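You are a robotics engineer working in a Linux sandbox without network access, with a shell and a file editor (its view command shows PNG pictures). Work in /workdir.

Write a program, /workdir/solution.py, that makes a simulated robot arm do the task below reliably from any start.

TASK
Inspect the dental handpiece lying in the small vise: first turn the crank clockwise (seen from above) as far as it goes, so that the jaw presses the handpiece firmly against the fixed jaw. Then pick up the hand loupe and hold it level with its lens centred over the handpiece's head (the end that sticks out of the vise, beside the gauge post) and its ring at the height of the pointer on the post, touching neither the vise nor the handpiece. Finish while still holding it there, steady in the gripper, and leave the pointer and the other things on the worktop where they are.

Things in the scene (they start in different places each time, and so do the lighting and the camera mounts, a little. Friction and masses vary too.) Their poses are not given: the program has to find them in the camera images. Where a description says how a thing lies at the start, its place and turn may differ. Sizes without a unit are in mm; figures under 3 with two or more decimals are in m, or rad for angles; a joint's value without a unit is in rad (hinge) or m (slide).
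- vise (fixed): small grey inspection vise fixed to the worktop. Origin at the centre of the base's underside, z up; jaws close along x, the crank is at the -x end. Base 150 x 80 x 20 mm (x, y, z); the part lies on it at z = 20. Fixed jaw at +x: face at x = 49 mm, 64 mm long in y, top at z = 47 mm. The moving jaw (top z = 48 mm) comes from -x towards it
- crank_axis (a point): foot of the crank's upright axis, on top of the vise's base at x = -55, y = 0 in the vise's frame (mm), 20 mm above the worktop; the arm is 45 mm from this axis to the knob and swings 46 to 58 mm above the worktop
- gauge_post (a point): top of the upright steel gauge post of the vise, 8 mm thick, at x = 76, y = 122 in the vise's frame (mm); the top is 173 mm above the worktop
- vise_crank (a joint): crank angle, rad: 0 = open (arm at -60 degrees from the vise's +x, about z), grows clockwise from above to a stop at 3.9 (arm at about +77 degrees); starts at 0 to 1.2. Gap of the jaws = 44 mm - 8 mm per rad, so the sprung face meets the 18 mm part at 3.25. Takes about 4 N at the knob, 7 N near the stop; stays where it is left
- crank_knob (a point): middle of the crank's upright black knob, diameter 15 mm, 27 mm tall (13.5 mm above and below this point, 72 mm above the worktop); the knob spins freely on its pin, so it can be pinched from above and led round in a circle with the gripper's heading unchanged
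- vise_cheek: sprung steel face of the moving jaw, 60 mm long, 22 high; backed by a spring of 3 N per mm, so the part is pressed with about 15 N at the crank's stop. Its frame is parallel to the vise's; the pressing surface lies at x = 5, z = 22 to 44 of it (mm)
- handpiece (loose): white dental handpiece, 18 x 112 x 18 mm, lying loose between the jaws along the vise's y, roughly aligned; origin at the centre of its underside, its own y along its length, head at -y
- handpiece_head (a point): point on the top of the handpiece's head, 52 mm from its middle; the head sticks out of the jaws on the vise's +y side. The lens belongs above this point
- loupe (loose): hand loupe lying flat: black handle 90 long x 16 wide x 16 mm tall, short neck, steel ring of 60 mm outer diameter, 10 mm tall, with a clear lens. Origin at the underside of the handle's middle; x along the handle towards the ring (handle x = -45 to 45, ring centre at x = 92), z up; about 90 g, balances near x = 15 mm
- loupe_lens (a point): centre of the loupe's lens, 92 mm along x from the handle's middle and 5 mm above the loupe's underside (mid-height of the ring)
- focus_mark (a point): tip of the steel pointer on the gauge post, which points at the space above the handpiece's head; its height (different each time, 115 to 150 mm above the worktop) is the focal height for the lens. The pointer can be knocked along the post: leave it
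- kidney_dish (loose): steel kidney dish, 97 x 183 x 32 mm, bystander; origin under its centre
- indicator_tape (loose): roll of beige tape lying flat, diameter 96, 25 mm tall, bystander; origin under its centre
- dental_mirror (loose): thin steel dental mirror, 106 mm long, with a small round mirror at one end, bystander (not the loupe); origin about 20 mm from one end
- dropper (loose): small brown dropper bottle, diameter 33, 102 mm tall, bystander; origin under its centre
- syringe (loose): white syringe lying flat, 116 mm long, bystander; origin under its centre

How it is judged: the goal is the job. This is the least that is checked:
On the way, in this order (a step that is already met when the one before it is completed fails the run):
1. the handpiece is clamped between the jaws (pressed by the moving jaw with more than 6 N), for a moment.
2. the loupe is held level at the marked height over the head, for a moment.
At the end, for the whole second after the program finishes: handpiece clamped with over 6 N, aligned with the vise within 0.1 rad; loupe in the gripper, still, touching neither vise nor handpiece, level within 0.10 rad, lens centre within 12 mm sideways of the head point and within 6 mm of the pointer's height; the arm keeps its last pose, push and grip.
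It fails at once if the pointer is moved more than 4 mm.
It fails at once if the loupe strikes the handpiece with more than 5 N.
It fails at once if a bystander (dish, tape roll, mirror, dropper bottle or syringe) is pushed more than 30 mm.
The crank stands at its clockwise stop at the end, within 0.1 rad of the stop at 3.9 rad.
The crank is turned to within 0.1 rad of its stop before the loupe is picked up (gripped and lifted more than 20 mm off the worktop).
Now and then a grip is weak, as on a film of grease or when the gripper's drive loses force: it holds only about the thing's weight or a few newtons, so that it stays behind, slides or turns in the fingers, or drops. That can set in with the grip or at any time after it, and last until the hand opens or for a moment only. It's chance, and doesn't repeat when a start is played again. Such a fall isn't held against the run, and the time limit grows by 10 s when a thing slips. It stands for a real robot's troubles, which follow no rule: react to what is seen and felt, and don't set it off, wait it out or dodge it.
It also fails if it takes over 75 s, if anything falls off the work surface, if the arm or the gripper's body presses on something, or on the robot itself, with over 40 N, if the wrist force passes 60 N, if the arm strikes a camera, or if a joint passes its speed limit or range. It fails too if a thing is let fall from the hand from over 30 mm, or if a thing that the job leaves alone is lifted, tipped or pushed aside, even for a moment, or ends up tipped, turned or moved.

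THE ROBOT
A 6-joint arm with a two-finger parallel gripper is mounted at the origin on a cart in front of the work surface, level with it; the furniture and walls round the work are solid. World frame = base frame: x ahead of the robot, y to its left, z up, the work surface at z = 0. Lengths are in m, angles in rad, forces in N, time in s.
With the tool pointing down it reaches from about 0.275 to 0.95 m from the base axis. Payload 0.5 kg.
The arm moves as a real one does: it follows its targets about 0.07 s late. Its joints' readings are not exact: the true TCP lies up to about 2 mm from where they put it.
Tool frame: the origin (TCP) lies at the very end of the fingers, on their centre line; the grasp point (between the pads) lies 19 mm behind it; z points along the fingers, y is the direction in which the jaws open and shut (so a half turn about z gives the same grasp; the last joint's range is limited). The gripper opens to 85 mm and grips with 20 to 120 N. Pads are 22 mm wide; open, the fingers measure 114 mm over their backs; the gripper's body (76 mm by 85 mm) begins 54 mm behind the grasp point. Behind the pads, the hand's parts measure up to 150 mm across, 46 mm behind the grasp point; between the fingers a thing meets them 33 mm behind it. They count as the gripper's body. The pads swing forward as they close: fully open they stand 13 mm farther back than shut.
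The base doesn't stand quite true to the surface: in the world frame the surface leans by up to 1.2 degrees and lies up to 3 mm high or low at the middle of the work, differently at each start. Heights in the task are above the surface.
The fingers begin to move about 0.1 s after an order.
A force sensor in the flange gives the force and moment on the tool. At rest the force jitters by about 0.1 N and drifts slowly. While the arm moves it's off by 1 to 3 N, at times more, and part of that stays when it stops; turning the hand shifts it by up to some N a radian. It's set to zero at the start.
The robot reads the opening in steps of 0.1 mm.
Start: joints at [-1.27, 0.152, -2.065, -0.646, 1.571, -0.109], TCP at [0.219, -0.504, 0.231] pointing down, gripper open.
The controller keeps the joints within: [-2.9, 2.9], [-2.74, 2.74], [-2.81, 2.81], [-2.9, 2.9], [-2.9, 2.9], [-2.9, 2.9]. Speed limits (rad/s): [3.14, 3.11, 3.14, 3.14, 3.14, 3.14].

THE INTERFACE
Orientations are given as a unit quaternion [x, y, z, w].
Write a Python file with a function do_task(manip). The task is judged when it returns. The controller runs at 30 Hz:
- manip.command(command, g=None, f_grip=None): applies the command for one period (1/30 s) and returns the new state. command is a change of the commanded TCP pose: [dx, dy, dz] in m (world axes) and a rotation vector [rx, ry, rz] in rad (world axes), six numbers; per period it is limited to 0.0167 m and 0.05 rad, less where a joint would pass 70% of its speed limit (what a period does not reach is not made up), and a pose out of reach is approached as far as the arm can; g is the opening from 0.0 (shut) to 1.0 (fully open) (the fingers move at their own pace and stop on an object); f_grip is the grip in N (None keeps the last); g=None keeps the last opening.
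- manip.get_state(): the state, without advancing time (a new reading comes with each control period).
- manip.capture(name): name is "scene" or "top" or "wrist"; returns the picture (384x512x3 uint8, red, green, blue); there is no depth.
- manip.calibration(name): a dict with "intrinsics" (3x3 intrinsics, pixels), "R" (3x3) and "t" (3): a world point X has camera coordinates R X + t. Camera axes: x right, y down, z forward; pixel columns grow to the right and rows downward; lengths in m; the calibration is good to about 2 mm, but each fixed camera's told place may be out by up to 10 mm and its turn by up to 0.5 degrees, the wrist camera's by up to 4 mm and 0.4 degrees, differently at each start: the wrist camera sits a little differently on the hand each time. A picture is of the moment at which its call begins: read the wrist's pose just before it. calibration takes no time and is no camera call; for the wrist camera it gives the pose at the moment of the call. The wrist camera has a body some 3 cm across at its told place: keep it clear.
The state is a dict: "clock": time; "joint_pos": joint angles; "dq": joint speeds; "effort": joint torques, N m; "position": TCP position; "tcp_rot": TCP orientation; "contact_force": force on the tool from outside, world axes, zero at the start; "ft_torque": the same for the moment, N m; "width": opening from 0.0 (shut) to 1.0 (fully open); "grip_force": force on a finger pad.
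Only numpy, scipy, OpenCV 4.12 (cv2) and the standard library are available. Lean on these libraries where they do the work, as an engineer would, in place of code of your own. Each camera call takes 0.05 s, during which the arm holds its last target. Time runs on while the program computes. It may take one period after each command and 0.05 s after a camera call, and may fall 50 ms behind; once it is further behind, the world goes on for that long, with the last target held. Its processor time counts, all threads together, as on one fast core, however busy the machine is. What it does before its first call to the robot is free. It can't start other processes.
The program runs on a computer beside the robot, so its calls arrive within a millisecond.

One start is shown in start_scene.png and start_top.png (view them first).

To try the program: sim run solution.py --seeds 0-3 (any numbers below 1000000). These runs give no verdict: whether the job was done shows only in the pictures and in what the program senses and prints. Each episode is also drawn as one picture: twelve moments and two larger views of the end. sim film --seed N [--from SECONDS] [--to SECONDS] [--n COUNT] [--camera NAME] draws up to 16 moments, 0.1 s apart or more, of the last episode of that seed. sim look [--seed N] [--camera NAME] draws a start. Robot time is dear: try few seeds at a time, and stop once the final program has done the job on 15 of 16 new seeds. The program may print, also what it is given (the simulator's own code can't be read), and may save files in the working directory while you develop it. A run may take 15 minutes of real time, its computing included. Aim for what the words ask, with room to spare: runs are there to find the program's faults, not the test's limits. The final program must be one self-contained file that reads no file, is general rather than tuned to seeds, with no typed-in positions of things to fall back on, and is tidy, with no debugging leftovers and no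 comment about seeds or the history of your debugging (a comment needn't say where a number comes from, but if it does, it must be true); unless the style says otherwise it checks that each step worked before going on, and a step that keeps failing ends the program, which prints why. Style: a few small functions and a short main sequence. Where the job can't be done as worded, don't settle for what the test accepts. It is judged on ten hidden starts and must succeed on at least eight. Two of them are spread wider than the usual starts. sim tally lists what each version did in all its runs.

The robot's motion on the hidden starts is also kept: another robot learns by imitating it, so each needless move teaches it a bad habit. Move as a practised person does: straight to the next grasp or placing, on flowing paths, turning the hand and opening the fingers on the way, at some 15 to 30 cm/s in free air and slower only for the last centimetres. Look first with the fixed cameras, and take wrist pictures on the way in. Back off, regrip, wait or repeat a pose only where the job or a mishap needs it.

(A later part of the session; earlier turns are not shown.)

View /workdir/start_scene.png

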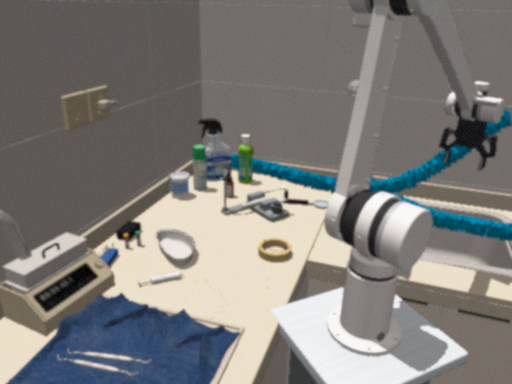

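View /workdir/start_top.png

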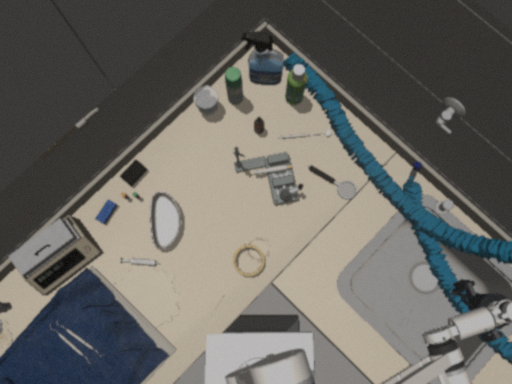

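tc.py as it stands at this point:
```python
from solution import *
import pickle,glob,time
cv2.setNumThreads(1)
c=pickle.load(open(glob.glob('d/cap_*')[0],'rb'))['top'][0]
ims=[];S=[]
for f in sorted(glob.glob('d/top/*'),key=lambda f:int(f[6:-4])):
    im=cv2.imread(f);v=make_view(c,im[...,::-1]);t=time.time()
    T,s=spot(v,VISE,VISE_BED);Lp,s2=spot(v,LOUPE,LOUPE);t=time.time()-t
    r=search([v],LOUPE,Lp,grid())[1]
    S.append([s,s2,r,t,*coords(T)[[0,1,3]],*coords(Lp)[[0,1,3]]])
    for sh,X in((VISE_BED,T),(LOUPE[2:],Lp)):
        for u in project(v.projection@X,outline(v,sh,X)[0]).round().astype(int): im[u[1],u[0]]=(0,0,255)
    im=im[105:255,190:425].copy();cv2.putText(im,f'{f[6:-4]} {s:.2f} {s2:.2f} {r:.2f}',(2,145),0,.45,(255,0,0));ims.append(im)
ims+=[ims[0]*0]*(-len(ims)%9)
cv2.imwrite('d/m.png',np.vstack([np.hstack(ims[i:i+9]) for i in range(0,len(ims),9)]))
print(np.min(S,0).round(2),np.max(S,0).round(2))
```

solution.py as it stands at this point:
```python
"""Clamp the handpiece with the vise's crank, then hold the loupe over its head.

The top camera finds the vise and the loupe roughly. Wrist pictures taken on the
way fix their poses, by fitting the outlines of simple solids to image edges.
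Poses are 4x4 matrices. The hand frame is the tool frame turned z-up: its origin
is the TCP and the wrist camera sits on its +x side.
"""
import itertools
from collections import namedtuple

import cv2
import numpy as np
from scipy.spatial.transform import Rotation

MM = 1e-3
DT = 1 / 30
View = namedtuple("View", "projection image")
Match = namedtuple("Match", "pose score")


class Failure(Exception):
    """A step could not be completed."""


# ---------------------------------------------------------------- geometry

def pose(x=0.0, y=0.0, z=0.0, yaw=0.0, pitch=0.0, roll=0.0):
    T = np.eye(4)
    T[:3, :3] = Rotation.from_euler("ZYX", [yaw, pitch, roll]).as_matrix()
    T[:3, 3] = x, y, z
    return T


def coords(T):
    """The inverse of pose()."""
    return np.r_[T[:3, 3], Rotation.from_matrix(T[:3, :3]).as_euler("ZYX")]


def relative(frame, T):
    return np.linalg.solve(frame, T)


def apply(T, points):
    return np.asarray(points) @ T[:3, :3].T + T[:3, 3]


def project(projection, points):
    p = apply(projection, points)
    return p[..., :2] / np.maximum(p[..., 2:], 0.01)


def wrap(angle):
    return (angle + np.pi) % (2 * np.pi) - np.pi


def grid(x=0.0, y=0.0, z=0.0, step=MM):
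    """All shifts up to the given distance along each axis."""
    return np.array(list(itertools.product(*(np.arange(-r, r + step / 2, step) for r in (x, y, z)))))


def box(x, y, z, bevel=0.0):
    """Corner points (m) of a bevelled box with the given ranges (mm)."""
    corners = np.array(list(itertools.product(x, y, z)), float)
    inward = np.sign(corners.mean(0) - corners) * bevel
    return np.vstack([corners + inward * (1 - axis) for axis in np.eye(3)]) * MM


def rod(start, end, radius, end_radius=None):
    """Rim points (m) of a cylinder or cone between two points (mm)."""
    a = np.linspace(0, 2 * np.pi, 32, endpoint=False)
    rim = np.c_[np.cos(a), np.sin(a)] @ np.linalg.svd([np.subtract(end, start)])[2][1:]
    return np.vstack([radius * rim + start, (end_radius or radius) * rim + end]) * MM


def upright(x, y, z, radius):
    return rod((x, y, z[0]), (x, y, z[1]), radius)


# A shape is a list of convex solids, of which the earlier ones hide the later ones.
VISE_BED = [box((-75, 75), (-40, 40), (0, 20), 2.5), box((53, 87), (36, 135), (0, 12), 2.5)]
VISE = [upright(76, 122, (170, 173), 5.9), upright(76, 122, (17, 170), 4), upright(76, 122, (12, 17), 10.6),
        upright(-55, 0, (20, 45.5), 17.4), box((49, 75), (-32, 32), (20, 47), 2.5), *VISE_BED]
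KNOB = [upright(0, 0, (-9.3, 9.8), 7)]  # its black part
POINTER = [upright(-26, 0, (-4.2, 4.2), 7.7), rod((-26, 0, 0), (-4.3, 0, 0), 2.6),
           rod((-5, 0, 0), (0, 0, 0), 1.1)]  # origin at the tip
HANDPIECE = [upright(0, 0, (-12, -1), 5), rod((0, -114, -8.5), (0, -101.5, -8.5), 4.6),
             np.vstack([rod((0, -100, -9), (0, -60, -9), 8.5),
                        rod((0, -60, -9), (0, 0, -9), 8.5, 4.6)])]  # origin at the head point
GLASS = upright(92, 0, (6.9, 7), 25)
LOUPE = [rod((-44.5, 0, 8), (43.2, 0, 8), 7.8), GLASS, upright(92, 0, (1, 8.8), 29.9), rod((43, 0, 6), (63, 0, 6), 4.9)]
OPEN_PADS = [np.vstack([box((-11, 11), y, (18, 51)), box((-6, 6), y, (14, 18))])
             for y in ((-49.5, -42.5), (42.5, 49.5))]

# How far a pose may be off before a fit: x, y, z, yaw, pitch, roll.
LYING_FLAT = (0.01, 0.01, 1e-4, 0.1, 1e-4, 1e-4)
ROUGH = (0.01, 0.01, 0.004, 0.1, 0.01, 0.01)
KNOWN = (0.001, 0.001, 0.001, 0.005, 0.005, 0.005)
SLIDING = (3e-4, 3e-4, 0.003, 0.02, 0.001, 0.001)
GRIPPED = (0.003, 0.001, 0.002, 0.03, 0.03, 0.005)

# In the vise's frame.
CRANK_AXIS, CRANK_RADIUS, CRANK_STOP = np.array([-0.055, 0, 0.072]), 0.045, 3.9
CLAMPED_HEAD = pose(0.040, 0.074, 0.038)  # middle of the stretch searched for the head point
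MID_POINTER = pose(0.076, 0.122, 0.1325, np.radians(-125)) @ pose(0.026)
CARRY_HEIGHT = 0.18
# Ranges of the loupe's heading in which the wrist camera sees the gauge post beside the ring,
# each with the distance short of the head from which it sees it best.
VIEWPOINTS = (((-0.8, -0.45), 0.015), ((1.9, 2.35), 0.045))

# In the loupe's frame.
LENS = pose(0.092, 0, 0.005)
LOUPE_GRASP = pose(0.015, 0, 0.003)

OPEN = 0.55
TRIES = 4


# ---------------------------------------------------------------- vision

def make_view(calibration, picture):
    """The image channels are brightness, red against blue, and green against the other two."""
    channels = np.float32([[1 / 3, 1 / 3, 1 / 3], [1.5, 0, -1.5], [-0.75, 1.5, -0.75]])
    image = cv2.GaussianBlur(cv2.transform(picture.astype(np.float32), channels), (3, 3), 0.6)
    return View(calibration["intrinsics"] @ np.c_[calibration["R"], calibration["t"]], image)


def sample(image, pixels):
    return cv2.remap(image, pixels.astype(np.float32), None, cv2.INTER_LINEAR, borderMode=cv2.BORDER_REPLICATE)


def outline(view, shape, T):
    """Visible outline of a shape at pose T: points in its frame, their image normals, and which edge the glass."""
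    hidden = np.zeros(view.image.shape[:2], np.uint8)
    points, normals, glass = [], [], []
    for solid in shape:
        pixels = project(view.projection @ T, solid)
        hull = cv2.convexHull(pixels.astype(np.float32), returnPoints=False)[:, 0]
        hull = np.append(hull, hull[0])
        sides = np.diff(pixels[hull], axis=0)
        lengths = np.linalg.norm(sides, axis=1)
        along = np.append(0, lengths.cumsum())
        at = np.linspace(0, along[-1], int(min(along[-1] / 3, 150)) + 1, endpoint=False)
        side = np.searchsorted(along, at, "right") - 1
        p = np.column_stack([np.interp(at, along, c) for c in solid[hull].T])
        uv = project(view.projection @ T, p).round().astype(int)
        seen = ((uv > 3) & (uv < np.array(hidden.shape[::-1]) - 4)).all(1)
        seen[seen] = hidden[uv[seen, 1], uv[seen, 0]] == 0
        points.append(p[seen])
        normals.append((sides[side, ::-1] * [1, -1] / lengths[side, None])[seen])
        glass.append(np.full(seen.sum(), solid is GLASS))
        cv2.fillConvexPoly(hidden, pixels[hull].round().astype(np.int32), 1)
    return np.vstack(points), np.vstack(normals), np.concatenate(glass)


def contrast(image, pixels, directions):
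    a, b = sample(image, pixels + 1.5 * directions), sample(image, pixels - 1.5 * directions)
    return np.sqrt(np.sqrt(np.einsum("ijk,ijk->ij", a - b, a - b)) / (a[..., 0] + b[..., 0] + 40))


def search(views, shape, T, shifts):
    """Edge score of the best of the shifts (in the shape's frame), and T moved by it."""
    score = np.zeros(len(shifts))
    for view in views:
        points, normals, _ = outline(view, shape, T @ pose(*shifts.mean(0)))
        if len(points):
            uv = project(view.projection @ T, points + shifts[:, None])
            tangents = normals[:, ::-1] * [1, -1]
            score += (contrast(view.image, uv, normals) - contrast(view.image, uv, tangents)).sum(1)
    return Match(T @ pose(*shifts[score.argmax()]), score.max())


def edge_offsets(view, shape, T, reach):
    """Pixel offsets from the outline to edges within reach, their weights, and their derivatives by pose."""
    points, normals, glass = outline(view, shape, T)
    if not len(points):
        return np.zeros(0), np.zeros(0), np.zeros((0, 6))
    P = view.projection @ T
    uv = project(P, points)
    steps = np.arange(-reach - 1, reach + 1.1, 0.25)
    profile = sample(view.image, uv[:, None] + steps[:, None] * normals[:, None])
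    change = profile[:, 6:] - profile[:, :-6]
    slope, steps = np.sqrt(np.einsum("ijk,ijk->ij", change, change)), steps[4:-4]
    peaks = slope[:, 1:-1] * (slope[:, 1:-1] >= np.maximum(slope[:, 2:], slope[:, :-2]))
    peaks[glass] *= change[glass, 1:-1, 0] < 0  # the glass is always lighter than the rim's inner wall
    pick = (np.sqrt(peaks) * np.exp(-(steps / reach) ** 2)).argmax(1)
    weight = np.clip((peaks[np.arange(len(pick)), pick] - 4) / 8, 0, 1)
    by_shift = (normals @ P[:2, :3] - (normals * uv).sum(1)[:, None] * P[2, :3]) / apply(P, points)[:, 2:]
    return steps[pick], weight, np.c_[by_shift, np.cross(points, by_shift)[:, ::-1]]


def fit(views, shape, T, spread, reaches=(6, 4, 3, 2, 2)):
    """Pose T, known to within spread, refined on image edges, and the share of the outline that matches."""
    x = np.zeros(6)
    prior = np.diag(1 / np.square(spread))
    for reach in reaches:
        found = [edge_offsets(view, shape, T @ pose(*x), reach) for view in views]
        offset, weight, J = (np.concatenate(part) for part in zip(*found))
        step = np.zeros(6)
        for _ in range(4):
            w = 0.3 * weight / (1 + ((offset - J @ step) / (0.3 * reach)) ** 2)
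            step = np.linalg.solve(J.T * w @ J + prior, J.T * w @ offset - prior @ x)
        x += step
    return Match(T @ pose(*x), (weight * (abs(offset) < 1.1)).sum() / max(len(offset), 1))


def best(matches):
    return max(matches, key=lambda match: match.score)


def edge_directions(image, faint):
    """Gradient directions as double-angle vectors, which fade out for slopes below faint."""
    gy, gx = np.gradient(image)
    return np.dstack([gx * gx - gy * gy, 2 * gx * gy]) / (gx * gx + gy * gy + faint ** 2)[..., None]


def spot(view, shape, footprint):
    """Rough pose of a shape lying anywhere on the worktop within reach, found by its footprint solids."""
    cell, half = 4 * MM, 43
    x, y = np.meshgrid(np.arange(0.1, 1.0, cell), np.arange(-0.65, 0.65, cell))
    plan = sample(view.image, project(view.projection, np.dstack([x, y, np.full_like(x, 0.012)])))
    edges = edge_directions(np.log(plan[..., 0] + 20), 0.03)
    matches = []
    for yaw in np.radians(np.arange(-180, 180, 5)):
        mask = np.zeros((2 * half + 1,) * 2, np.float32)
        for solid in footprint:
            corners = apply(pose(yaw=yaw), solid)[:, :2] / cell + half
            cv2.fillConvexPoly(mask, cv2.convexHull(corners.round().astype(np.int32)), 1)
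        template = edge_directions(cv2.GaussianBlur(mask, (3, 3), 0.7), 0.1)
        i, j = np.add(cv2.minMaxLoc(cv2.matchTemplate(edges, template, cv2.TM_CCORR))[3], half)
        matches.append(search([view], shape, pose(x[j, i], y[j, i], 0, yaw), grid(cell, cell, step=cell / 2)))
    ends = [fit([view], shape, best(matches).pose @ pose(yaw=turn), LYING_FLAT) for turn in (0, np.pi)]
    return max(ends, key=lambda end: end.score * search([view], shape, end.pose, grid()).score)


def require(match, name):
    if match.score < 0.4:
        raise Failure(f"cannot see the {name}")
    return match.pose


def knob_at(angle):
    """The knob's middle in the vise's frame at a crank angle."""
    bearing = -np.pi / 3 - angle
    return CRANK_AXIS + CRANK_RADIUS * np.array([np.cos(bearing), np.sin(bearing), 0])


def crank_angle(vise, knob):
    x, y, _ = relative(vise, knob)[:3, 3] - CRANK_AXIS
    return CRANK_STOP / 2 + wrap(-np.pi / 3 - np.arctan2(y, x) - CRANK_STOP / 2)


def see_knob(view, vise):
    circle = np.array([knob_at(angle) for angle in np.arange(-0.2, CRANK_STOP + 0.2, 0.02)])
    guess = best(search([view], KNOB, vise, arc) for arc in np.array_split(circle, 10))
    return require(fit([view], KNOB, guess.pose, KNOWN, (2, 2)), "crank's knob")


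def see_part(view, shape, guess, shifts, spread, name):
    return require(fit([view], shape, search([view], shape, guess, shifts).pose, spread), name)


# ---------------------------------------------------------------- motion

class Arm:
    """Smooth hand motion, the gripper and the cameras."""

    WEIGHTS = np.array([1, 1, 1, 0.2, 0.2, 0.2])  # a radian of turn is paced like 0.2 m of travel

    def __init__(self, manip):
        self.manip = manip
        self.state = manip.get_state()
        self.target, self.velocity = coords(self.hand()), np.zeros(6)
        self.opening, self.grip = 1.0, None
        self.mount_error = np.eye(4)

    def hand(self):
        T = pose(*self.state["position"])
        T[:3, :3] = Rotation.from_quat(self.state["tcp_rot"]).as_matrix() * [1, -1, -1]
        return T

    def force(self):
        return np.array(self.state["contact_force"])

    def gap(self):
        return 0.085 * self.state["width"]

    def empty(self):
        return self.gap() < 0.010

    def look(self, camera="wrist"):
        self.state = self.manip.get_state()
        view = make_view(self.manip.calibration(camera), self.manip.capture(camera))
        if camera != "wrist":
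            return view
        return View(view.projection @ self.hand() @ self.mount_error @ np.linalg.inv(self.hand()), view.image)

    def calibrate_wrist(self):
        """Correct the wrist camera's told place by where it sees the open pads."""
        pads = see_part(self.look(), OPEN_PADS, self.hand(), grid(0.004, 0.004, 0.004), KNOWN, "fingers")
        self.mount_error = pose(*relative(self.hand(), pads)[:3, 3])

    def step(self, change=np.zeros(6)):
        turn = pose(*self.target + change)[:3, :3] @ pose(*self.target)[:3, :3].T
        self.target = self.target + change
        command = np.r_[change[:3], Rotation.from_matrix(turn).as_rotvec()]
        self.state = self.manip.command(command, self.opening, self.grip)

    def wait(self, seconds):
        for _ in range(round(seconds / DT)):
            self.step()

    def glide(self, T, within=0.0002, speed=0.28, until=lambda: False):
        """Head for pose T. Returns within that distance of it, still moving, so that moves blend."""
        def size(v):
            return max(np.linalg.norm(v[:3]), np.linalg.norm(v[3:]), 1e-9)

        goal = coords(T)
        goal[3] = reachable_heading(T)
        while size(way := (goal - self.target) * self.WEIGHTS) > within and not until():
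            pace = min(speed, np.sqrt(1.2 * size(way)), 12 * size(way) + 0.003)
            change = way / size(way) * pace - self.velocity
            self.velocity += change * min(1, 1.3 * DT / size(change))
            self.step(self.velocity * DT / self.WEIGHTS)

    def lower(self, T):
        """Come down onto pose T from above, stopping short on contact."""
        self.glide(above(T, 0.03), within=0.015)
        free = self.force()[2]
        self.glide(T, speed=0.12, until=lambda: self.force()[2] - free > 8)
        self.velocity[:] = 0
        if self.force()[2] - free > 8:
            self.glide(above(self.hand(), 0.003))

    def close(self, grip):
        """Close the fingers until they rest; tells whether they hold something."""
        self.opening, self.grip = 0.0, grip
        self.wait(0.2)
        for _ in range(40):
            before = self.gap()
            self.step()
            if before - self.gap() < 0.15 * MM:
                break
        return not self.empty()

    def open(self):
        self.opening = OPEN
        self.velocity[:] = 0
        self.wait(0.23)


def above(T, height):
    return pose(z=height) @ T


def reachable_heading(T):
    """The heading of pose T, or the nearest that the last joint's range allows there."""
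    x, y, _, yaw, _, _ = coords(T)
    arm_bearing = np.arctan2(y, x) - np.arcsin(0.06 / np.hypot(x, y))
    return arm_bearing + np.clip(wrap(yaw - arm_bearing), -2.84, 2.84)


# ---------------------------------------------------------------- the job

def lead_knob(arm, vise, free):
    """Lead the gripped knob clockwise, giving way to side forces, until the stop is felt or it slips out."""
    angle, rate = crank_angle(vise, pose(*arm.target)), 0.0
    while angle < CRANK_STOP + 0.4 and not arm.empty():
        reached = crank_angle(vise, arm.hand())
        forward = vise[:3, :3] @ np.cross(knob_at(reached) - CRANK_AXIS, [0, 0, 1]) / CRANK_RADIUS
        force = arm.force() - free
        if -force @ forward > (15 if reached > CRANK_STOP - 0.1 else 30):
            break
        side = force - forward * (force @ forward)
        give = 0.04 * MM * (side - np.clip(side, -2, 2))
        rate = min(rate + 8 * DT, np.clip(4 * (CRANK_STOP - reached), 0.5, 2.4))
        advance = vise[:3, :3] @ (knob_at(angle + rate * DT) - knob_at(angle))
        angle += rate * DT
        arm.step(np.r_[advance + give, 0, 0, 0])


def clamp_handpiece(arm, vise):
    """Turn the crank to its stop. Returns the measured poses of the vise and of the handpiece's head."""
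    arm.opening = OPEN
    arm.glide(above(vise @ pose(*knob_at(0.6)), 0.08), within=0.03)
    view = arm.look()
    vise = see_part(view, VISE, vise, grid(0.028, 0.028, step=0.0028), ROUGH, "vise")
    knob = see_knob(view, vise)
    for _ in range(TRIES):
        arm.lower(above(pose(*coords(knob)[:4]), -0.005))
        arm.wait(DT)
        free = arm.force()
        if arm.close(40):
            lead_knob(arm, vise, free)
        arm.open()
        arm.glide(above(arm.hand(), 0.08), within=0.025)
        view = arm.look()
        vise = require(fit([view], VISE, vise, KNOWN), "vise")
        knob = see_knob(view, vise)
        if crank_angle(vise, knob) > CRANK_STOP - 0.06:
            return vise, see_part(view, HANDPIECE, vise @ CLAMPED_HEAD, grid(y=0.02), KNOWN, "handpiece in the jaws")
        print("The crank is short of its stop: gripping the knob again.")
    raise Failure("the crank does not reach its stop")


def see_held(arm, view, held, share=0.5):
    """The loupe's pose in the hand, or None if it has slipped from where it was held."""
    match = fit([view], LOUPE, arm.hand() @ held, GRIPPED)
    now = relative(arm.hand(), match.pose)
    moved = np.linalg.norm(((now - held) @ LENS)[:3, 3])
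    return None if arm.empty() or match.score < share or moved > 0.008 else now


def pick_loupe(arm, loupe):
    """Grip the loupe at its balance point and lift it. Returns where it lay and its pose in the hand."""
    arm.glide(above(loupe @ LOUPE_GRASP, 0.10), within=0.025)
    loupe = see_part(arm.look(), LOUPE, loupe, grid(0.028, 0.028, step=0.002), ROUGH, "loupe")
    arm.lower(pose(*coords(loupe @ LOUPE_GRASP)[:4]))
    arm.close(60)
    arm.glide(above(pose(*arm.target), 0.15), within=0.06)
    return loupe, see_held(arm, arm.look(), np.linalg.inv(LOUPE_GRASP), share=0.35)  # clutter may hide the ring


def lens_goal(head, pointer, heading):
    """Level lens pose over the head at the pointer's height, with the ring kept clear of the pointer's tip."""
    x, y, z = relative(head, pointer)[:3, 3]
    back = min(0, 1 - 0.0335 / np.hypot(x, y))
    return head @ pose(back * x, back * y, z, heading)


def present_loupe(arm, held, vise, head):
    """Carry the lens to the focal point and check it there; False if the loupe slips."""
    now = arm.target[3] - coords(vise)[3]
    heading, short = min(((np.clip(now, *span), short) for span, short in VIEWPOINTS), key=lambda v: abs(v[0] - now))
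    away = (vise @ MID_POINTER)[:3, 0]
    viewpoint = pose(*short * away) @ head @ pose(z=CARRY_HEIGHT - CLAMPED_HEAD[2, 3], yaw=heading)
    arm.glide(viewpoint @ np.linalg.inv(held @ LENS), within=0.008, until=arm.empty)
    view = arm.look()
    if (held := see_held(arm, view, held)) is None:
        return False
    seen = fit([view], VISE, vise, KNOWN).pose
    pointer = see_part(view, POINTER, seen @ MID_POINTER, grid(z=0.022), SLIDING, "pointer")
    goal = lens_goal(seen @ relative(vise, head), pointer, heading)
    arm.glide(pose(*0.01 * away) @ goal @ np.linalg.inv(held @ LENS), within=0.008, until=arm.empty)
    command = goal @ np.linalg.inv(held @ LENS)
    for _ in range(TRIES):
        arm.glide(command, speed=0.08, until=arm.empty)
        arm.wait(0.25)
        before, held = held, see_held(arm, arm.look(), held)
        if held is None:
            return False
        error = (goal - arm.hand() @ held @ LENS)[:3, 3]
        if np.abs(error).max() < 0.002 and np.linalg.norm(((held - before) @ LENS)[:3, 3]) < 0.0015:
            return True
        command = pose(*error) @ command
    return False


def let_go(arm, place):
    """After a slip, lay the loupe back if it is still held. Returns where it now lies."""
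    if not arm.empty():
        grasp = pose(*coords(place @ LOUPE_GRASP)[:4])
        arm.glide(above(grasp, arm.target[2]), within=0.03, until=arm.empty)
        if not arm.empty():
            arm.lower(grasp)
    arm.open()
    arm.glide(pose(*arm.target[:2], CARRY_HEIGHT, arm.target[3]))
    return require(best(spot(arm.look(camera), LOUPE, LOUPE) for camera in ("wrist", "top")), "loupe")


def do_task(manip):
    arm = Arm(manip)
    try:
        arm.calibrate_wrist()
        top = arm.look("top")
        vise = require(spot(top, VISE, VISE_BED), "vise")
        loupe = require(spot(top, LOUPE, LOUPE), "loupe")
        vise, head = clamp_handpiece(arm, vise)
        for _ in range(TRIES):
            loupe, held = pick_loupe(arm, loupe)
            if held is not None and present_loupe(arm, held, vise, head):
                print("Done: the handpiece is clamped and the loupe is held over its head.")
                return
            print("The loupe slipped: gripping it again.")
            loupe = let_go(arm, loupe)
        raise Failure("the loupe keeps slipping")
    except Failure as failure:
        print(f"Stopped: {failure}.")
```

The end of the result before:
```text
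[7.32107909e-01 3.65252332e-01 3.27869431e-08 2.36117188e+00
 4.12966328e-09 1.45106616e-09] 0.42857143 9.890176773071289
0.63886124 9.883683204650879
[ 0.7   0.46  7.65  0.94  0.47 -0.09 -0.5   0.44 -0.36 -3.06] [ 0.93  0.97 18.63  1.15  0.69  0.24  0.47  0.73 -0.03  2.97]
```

```bash
cd /workdir; for s in $(seq 100 259); do p=$(sim look --seed $s --camera top | cut -d' ' -f2); mv $p d/top/$s.png; done
python - <<'E'
s=open('solution.py').read()
a=s.index('def spot(');b=s.index('def require')
s=s[:a]+'''def candidates(view, shape, footprint):
    """The likeliest rough poses of a shape lying on the worktop within reach, found by its footprint solids."""
    cell, half = 4 * MM, 43
    x, y = np.meshgrid(np.arange(0.1, 1.0, cell), np.arange(-0.65, 0.65, cell))
    plan = sample(view.image, project(view.projection, np.dstack([x, y, np.full_like(x, 0.012)])))
    edges = edge_directions(np.log(plan[..., 0] + 20), 0.03)
    matches = []
    for yaw in np.radians(np.arange(-180, 180, 6)):
        mask = np.zeros((2 * half + 1,) * 2, np.float32)
        for solid in footprint:
            corners = apply(pose(yaw=yaw), solid)[:, :2] / cell + half
            cv2.fillConvexPoly(mask, cv2.convexHull(corners.round().astype(np.int32)), 1)
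        template = edge_directions(cv2.GaussianBlur(mask, (3, 3), 0.7), 0.1)
        i, j = np.add(cv2.minMaxLoc(cv2.matchTemplate(edges, template, cv2.TM_CCORR))[3], half)
        matches.append(search([view], shape, pose(x[j, i], y[j, i], 0, yaw), grid(cell, cell, step=cell / 2)))
    return [match.pose for match in sorted(matches, key=lambda match: -match.score)[:8]]


def spot_vise(view):
    return fit([view], VISE, candidates(view, VISE, VISE_BED)[0], LYING_FLAT)


def spot_loupe(view):
    """Of the candidates, either way round, the one whose outline fits best and whose handle is darker than its neck."""
    def likeness(match):
        along = np.array([[(x, 0, 0.008) for x in (0.01, 0.02, 0.03, 0.055, 0.065, 0.075)]])
        handle, neck = sample(view.image, project(view.projection @ match.pose, along))[..., 0].reshape(2, 3).mean(1)
        darker = np.clip(1 - handle / (neck + 1), 0.05, 0.45)
        return darker * match.score * search([view], LOUPE, match.pose, grid()).score

    return max((fit([view], LOUPE, T @ pose(yaw=turn), LYING_FLAT, (3, 2, 2))
                for T in candidates(view, LOUPE, LOUPE) for turn in (0, np.pi)), key=likeness)


'''+s[b:]
s=s.replace("spot(top, VISE, VISE_BED)","spot_vise(top)").replace("spot(top, LOUPE, LOUPE)","spot_loupe(top)").replace("spot(arm.look(camera), LOUPE, LOUPE)","spot_loupe(arm.look(camera))")
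open('solution.py','w').write(s)
E
cat > tc.py <<'E'
import os;os.environ['OPENBLAS_NUM_THREADS']='1'
import solution,builtins
from solution import *
import pickle,glob,time
from multiprocessing import Pool
cv2.setNumThreads(1)
c=pickle.load(open(glob.glob('d/cap_*')[0],'rb'))['top'][0]
R=[]
def mx(*a,key=None,**k):
    if key is not None and key.__name__=='likeness':
        R[:]=sorted([(key(m),m) for m in a[0]],key=lambda t:-t[0]);return R[0][1]
    return builtins.max(*a,key=key,**k)
solution.max=mx
def one(f):
    im=cv2.imread(f);v=make_view(c,im[...,::-1]);t=time.process_time()
    T,s=spot_vise(v);Lp,s2=spot_loupe(v);t=time.process_time()-t
    r=R[0][0]/next(k for k,m in R if np.linalg.norm(((m.pose-Lp)@LENS)[:3,3])>.04)
    for sh,X in((VISE_BED,T),(LOUPE[2:],Lp)):
        for u in project(v.projection@X,outline(v,sh,X)[0]).round().astype(int): im[u[1],u[0]]=(0,0,255)
    im=cv2.resize(im[100:265,175:425],None,fx=1.6,fy=1.6);cv2.putText(im,f'{f[6:-4]} {s:.2f} {s2:.2f} {r:.2f}',(2,255),0,.6,(255,0,0))
    return [s,s2,r,t,*coords(T)[[0,1,3]],*coords(Lp)[[0,1,3]]],im
O=Pool(4).map(one,glob.glob('d/top/*'));S=np.array([o[0] for o in O])
ids=list(np.argsort(S[:,2])[:13])+list(np.argsort(S[:,1])[:4])+list(np.argsort(S[:,0])[:3]);ims=[O[i][1] for i in ids]
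cv2.imwrite('d/m.png',np.vstack([np.hstack(ims[i:i+5]) for i in range(0,20,5)]))
print(len(S),np.min(S,0).round(2),np.max(S,0).round(2),np.median(S,0).round(2))
E
python tc.py
```

View /workdir/d/m.png

```text
252 [ 0.61  0.59  1.37  0.71  0.47 -0.09 -0.5   0.43 -0.39 -3.09] [ 0.92  0.99  7.27  0.98  0.69  0.24  0.47  0.73 -0.02  3.11] [ 0.82  0.77  3.19  0.87  0.57  0.04 -0.02  0.57 -0.19 -0.13]
```

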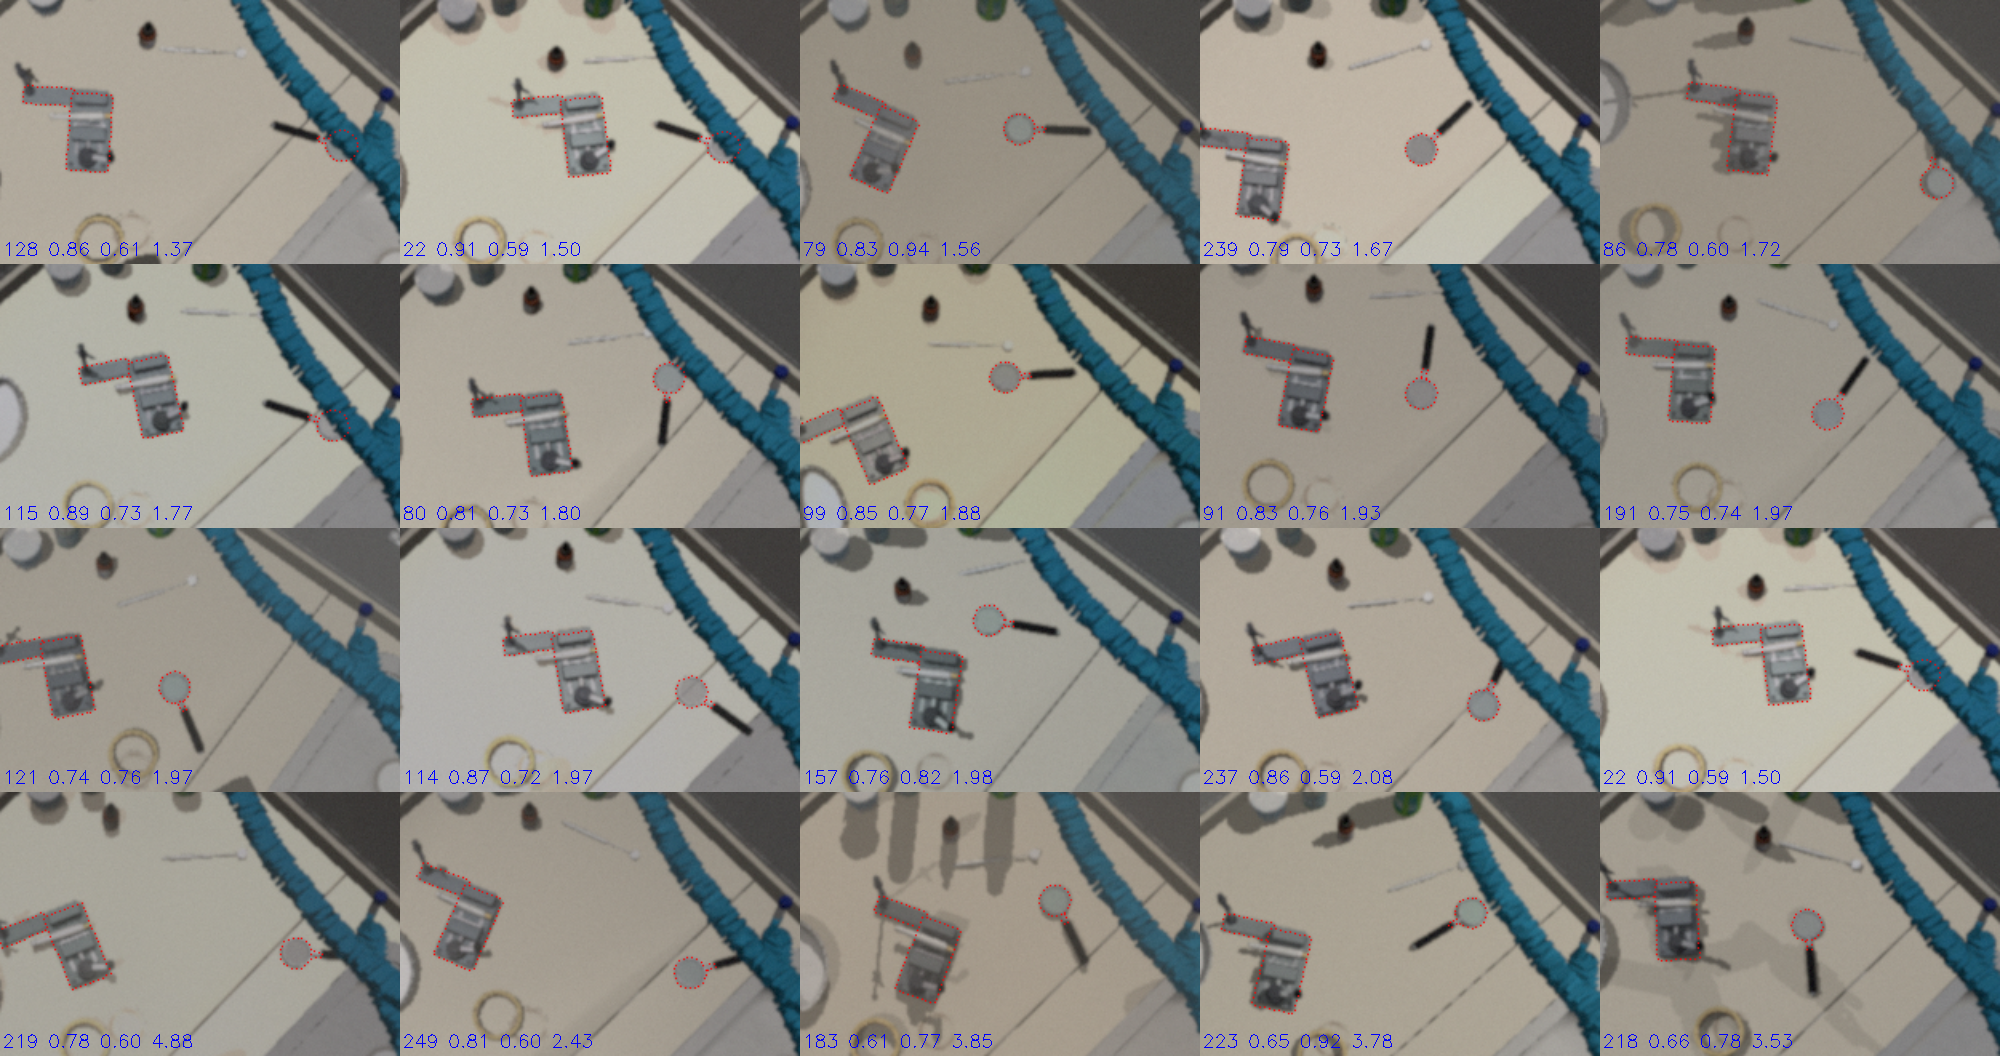

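```bash
cd /workdir; python - <<'E'
s=open('solution.py').read()
def rep(a,b):
    global s
    assert a in s,a
    s=s.replace(a,b)
rep("((1.9, 2.35), 0.045))","((2.35, 2.55), 0.04))")
rep("pose(0.040, 0.074, 0.038)","pose(0.040, 0.071, 0.038)")
rep("MID_POINTER = pose(0.076, 0.122, 0.1325, np.radians(-125)) @ pose(0.026)","POST = pose(0.076, 0.122)\nMID_POINTER = POST @ pose(z=0.1325, yaw=np.radians(-125)) @ pose(0.026)")
rep("match.score < 0.4:","match.score < 0.35:")
rep("        self.mount_error = np.eye(4)\n","        self.goal, self.mount_error = self.hand(), np.eye(4)\n")
rep("        goal = coords(T)\n","        self.goal, goal = T, coords(T)\n")
rep('''    def calibrate_wrist(self):''','''    def see(self, measure, *known):
        """Measure something in a wrist picture; if that fails, finish the move under way and look again."""
        try:
            return measure(self.look(), *known)
        except Failure:
            self.glide(self.goal)
            self.wait(0.2)
            return measure(self.look(), *known)

    def calibrate_wrist(self):''')
rep('''    def lower(self, T):''','''    def settle(self):
        """Come to rest, taking out the small offset that the arm leaves from its goal."""
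        self.wait(2 * DT)
        for _ in range(7):
            self.step(np.r_[0.2 * (self.goal - self.hand())[:3, 3], 0, 0, 0])

    def lower(self, T):''')
rep('''# ---------------------------------------------------------------- motion''','''def see_vise(view, guess, off_by, spread):
    """Poses of the vise and of its knob."""
    vise = see_part(view, VISE, guess, grid(off_by, off_by, step=0.003), spread, "vise")
    return vise, see_knob(view, vise)


def see_clamping(view, guess):
    """Poses of the vise, its knob and, once the crank is at its stop, the clamped handpiece's head."""
    vise, knob = see_vise(view, guess, 0, KNOWN)
    if crank_angle(vise, knob) < CRANK_STOP - 0.06:
        return vise, knob, None
    return vise, knob, see_part(view, HANDPIECE, vise @ CLAMPED_HEAD, grid(y=0.015), KNOWN, "clamped handpiece")


def see_held(view, arm, held, share=0.5):
    """The loupe's pose in the hand, which must be near the pose at which it was held."""
    match = fit([view], LOUPE, arm.hand() @ held, GRIPPED)
    now = relative(arm.hand(), match.pose)
    if arm.empty() or match.score < share or distance(now @ LENS, held @ LENS) > 0.008:
        raise Slip
    return now


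def see_focus(view, arm, held, guess):
    """Poses of the loupe in the hand, the vise and the pointer's tip, all from one picture."""
    held = see_held(view, arm, held)
    vise = require(fit([view], VISE, guess, KNOWN), "vise")
    return held, vise, see_part(view, POINTER, vise @ MID_POINTER, grid(z=0.022), SLIDING, "pointer")


# ---------------------------------------------------------------- motion''')
rep('''# ---------------------------------------------------------------- geometry''','''class Slip(Exception):
    """The loupe has moved in the fingers or left them."""


# ---------------------------------------------------------------- geometry''')
rep('''def apply(T''','''def distance(A, B):
    return np.linalg.norm((A - B)[:3, 3])


def apply(T''')
s=s[:s.index('def clamp_handpiece')]+'''def clamp_handpiece(arm, vise):
    """Turn the crank to its stop. Returns the vise's pose, and that of the handpiece's head in it."""
    arm.opening = OPEN
    arm.glide(above(vise @ pose(*knob_at(0.6)), 0.08), within=0.03)
    vise, knob = arm.see(see_vise, vise, 0.03, ROUGH)
    for _ in range(TRIES):
        arm.lower(above(levelled(knob), -0.005))
        free = arm.force()
        arm.close(40)
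        lead_knob(arm, vise, free)
        arm.open()
        arm.glide(above(levelled(arm.hand()), 0.08), within=0.025)
        vise, knob, head = arm.see(see_clamping, vise)
        if head is not None:
            return vise, relative(vise, head)
        print("The crank is short of its stop.")
    raise Failure("the crank does not reach its stop")


def pick_loupe(arm, loupe):
    """Grip the loupe at its balance point and lift it. Returns its pose in the hand."""
    arm.lower(levelled(loupe @ LOUPE_GRASP))
    arm.close(60)
    arm.glide(above(arm.goal, 0.15), within=0.06, until=arm.empty)
    return see_held(arm.look(), arm, np.linalg.inv(LOUPE_GRASP), share=0.35)  # clutter may still hide the ring


def viewpoint(arm, head, away):
    """The lens pose, short of the head and above it, that shows the gauge post after the least turning."""
    now = arm.target[3] - coords(head)[3]
    options = []
    for span, short in VIEWPOINTS:
        heading = np.clip(now, *span)
        lens = pose(*short * away) @ head @ pose(z=CARRY_HEIGHT - CLAMPED_HEAD[2, 3], yaw=heading)
        hand = lens @ relative(LENS, LOUPE_GRASP)
        if abs(coords(head)[3] + heading - arm_bearing(hand)) < WRIST_RANGE - 0.1:
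            options.append(Match(lens, -abs(heading - now)))
    return best(options).pose


def focal_point(head, pointer):
    """The point over the head at the pointer's height, moved back if the ring would graze the pointer's tip."""
    x, y, z = relative(head, pointer)[:3, 3]
    back = min(0, 1 - 0.0335 / np.hypot(x, y))
    return apply(head, [back * x, back * y, z])


def present_loupe(arm, held, vise, head):
    """Carry the lens to the focal point and check that it rests there."""
    away = (vise @ MID_POINTER)[:3, 0]
    lens = viewpoint(arm, vise @ head, away)
    arm.glide(lens @ np.linalg.inv(held @ LENS), within=0.008, until=arm.empty)
    held, vise, pointer = arm.see(see_focus, arm, held, vise)
    lens[:3, 3] = focal_point(vise @ head, pointer)
    arm.glide(pose(*0.01 * away) @ lens @ np.linalg.inv(held @ LENS), within=0.008, until=arm.empty)
    for _ in range(TRIES):
        arm.glide(lens @ np.linalg.inv(held @ LENS), speed=0.08)
        arm.settle()
        before, held = held, see_held(arm.look(), arm, held)
        if distance(arm.hand() @ held @ LENS, lens) < 0.002 and distance(held @ LENS, before @ LENS) < 0.0015:
            return
    raise Slip


def recover_loupe(arm, place, vise):
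    """After a slip, lay the loupe back at its place if it is still held, then find it and move over it."""
    if not arm.empty():
        arm.glide(above(levelled(place @ LOUPE_GRASP), arm.target[2]), within=0.02, until=arm.empty)
    if not arm.empty():
        arm.lower(levelled(place @ LOUPE_GRASP))
    arm.open()
    arm.glide(pose(*arm.target[:2], CARRY_HEIGHT + 0.01, arm.target[3]))
    loupe = require(best(spot_loupe(arm.look(camera)) for camera in ("wrist", "top")), "loupe")
    x, y, _ = relative(loupe @ LOUPE_GRASP, vise @ POST)[:3, 3]
    if -0.06 < x < 0.11 and abs(y) < 0.09:
        raise Failure("the loupe fell too near the gauge post to be gripped")
    arm.glide(above(loupe @ LOUPE_GRASP, CARRY_HEIGHT + 0.01), within=0.02)
    return loupe


def do_task(manip):
    arm = Arm(manip)
    try:
        arm.calibrate_wrist()
        top = arm.look("top")
        vise, loupe = require(spot_vise(top), "vise"), require(spot_loupe(top), "loupe")
        vise, head = clamp_handpiece(arm, vise)
        for _ in range(TRIES):
            arm.glide(above(loupe @ LOUPE_GRASP, 0.10), within=0.025)
            loupe = arm.see(see_part, LOUPE, loupe, grid(0.028, 0.028, step=0.002), ROUGH, "loupe")
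            try:
                present_loupe(arm, pick_loupe(arm, loupe), vise, head)
                print("Done: the handpiece is clamped and the loupe is held over its head.")
                return
            except Slip:
                print("The loupe slipped.")
                loupe = recover_loupe(arm, loupe, vise)
        raise Failure("the loupe keeps slipping")
    except Failure as failure:
        print(f"Stopped: {failure}.")
'''
a=s.index('def reachable_heading');b=s.index('# ---------------------------------------------------------------- the job')
s=s[:a]+'''def levelled(T):
    return pose(*coords(T)[:4])


def arm_bearing(T):
    """The first joint's angle with the hand at pose T; the hand's heading differs from it by the last joint's."""
    return np.arctan2(T[1, 3], T[0, 3]) - np.arcsin(0.06 / np.hypot(T[0, 3], T[1, 3]))


'''+s[b:]
rep("goal[3] = reachable_heading(T)","goal[3] = arm_bearing(T) + np.clip(wrap(goal[3] - arm_bearing(T)), -WRIST_RANGE, WRIST_RANGE)")
rep("OPEN = 0.55\n","WRIST_RANGE = 2.84\nOPEN = 0.55\n")
open('solution.py','w').write(s)
E
cat solution.py devwrap.py > dev.py; for s in 6-7 12 86 237; do sim run dev.py --seeds $s | grep -v drawn; done
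```

```text
seed 6: ran (14.31 s, 0.61 s of it while the program computed)
  peaks (forces smoothed over 0.04 s; joint_speed as a share of its limit): {'wrist_N': 25.59, 'joint_speed': 0.22}
  printed:
    Done: the handpiece is clamped and the loupe is held over its head.
    low grip [(4.09, 17.2)] 1
      0.1 top LOUPE [ 586.2 -248.4    0.   -59.4   -0.     0. ] 0.61 
      0.1 top LOUPE [ 586.2 -248.4    0.   -59.5   -0.    -0. ] 0.62 
      2.9 wrist KNOB [-68.3 -43.5  71.8   0.    0.    0. ] 0.96 angle 0.819
      6.6 wrist KNOB [-44.8  43.3  72.    0.    0.    0. ] 1.00 angle 3.897
      6.6 wrist HANDPIECE [40.4 71.8 37.8 -0.1 -0.   0. ] 0.68 
      8.3 wrist LOUPE [ 587.  -244.5   -1.3  -60.1   -0.1    0. ] 0.57 
     10.0 wrist LOUPE [77.4  0.5  2.5 -0.1  0.4  0. ] 0.77 lens in vise [ 145.4 -413.2   81.9  -54.2   -0.2    0.6]
     12.0 wrist LOUPE [77.3  0.7  1.9 -0.   0.7  0. ] 0.75 lens in vise [ 33.6  47.2 180.6 -46.    0.2   0.2]
     12.0 wrist POINTER [  61.1  100.7  120.4 -125.1    0.    -0. ] 0.65 
     13.0 wrist LOUPE [77.3  0.6  2.  -0.   0.9  0. ] 0.76 lens in vise [ 40.6  71.7 121.5 -46.   -0.    0. ]
    log -111994
seed 7: ran (12.72 s, 0.72 s of it while the program computed)
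  peaks (forces smoothed over 0.04 s; joint_speed as a share of its limit): {'wrist_N': 24.21, 'joint_speed': 0.58}
  printed:
    Done: the handpiece is clamped and the loupe is held over its head.
    low grip [(4.0, 18.6)] 1
      2.8 wrist KNOB [-74.2 -41.7  71.7  -0.    0.    0. ] 0.96 angle 0.955
      6.5 wrist KNOB [-44.9  43.   72.1   0.   -0.    0. ] 1.00 angle 3.897
      6.5 wrist HANDPIECE [39.9 73.9 37.8 -0.1  0.   0. ] 0.76 
      7.5 wrist LOUPE [ 494.8 -179.3   -0.4   38.5    0.1    0. ] 0.77 
      9.2 wrist LOUPE [76.9  0.5  1.   0.2  0.5  0. ] 0.75 lens in vise [  38.4 -124.    82.1   51.4    0.8   -0.2]
     10.4 wrist LOUPE [77.   0.6  0.5  0.3  0.7  0. ] 0.73 lens in vise [ 36.5  50.1 180.6 -22.    0.    0.3]
     10.4 wrist POINTER [  61.1  100.7  132.1 -125.     0.    -0. ] 0.82 
     11.4 wrist LOUPE [76.9  0.5  0.7  0.2  0.5  0.1] 0.72 lens in vise [ 40.3  74.2 133.  -25.9  -0.6  -0.1]
    log -54466
2 run
seed 12: ran (13.26 s, 0.89 s of it while the program computed)
  peaks (forces smoothed over 0.04 s; joint_speed as a share of its limit): {'wrist_N': 26.01, 'joint_speed': 0.48}
  printed:
    Done: the handpiece is clamped and the loupe is held over its head.
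    low grip [(4.17, 18.6)] 1
      3.0 wrist KNOB [-79.7 -38.6  71.8  -0.    0.    0. ] 1.00 angle 1.094
      6.6 wrist KNOB [-44.8  43.3  72.1  -0.   -0.    0. ] 1.00 angle 3.897
      6.6 wrist HANDPIECE [40.2 67.8 37.9 -0.1 -0.   0. ] 0.78 
      7.7 wrist LOUPE [ 587.8 -214.6   -1.1   29.6    0.2    0. ] 0.93 
      9.6 wrist LOUPE [77.4  0.2  3.7 -0.3 -0.2  0. ] 0.77 lens in vise [ 184.4 -143.8   86.4   44.5    0.2    0.7]
     11.0 wrist LOUPE [77.4  0.3  3.5 -0.2  0.   0. ] 0.73 lens in vise [ 43.2  46.2 181.6 -23.3  -0.    0.4]
     11.0 wrist POINTER [  61.1  100.7  146.  -125.1    0.    -0. ] 0.90 
     11.9 wrist LOUPE [77.4  0.3  3.7 -0.3 -0.1  0. ] 0.74 lens in vise [ 40.3  67.9 146.5 -26.   -0.1  -0. ]
    log -27872
1 run
seed 86: ran (14.7 s, 0.9 s of it while the program computed)
  peaks (forces smoothed over 0.04 s; joint_speed as a share of its limit): {'wrist_N': 24.5, 'joint_speed': 0.35}
  printed:
    Done: the handpiece is clamped and the loupe is held over its head.
    low grip [(4.12, 19.4)] 1
      0.1 top LOUPE [ 583.7 -360.4    0.  -161.9   -0.     0. ] 0.60 
      0.1 top LOUPE [ 585.8 -367.4    0.  -167.3   -0.     0. ] 0.57 
      2.9 wrist KNOB [-53.4 -45.2  72.    0.   -0.    0. ] 0.92 angle 0.488
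      6.7 wrist KNOB [-44.7  43.7  72.1  -0.    0.    0. ] 1.00 angle 3.897
      6.7 wrist HANDPIECE [39.6 73.8 37.9  0.   0.   0. ] 0.58 
      8.8 wrist LOUPE [ 596.  -368.5    1.2 -165.4   -0.     0. ] 0.62 
     10.5 wrist LOUPE [78.3 -1.6  5.1 -1.6 -0.6  0. ] 0.74 lens in vise [ -46.8 -371.2   82.1 -160.5   -0.8   -0.7]
     12.4 wrist LOUPE [78.4 -1.5  4.7 -1.5 -0.2  0. ] 0.74 lens in vise [ 28.7  43.6 178.2 -49.3   0.2  -0.1]
     12.4 wrist POINTER [  61.1  100.7  128.2 -125.1   -0.    -0. ] 0.69 
     13.3 wrist LOUPE [78.4 -1.6  4.8 -1.5 -0.1  0.1] 0.75 lens in vise [ 40.   73.4 129.2 -45.8   0.1   0.1]
    log 16513
1 run
seed 237: ran (15.56 s, 0.69 s of it while the program computed)
  peaks (forces smoothed over 0.04 s; joint_speed as a share of its limit): {'wrist_N': 25.46, 'joint_speed': 0.38}
  printed:
    Done: the handpiece is clamped and the loupe is held over its head.
    low grip [(3.98, 20.5)] 1
      0.1 top LOUPE [ 611.9 -337.2   -0.   154.4    0.    -0. ] 0.63 
      0.1 top LOUPE [ 611.4 -338.2   -0.   153.2   -0.     0. ] 0.58 
      0.1 top LOUPE [ 614.3 -331.9    0.   158.2    0.    -0. ] 0.56 
      2.8 wrist KNOB [-47.9 -44.8  71.9  -0.    0.    0. ] 0.96 angle 0.365
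      6.6 wrist KNOB [-45.1  43.5  71.9  -0.   -0.    0. ] 1.00 angle 3.889
      6.6 wrist HANDPIECE [39.9 66.8 37.7 -0.1  0.   0. ] 0.62 
      9.3 wrist LOUPE [ 624.  -345.3   -3.3  153.5    0.1    0. ] 0.78 
     11.0 wrist LOUPE [78.5 -1.9  2.6 -1.7  0.2  0. ] 0.74 lens in vise [-130.9 -287.4   81.7  148.7    0.6   -0.4]
     13.3 wrist LOUPE [78.5 -1.7  2.1 -1.7  0.4  0. ] 0.78 lens in vise [ 27.3  35.3 179.9 -50.7   0.1   0.3]
     13.3 wrist POINTER [  61.1  100.7  135.7 -125.1    0.    -0. ] 0.60 
     14.2 wrist LOUPE [78.5 -1.7  2.1 -1.7  0.5  0. ] 0.78 lens in vise [ 40.2  66.6 136.  -46.1  -0.1  -0. ]
    log 27498
1 run
```

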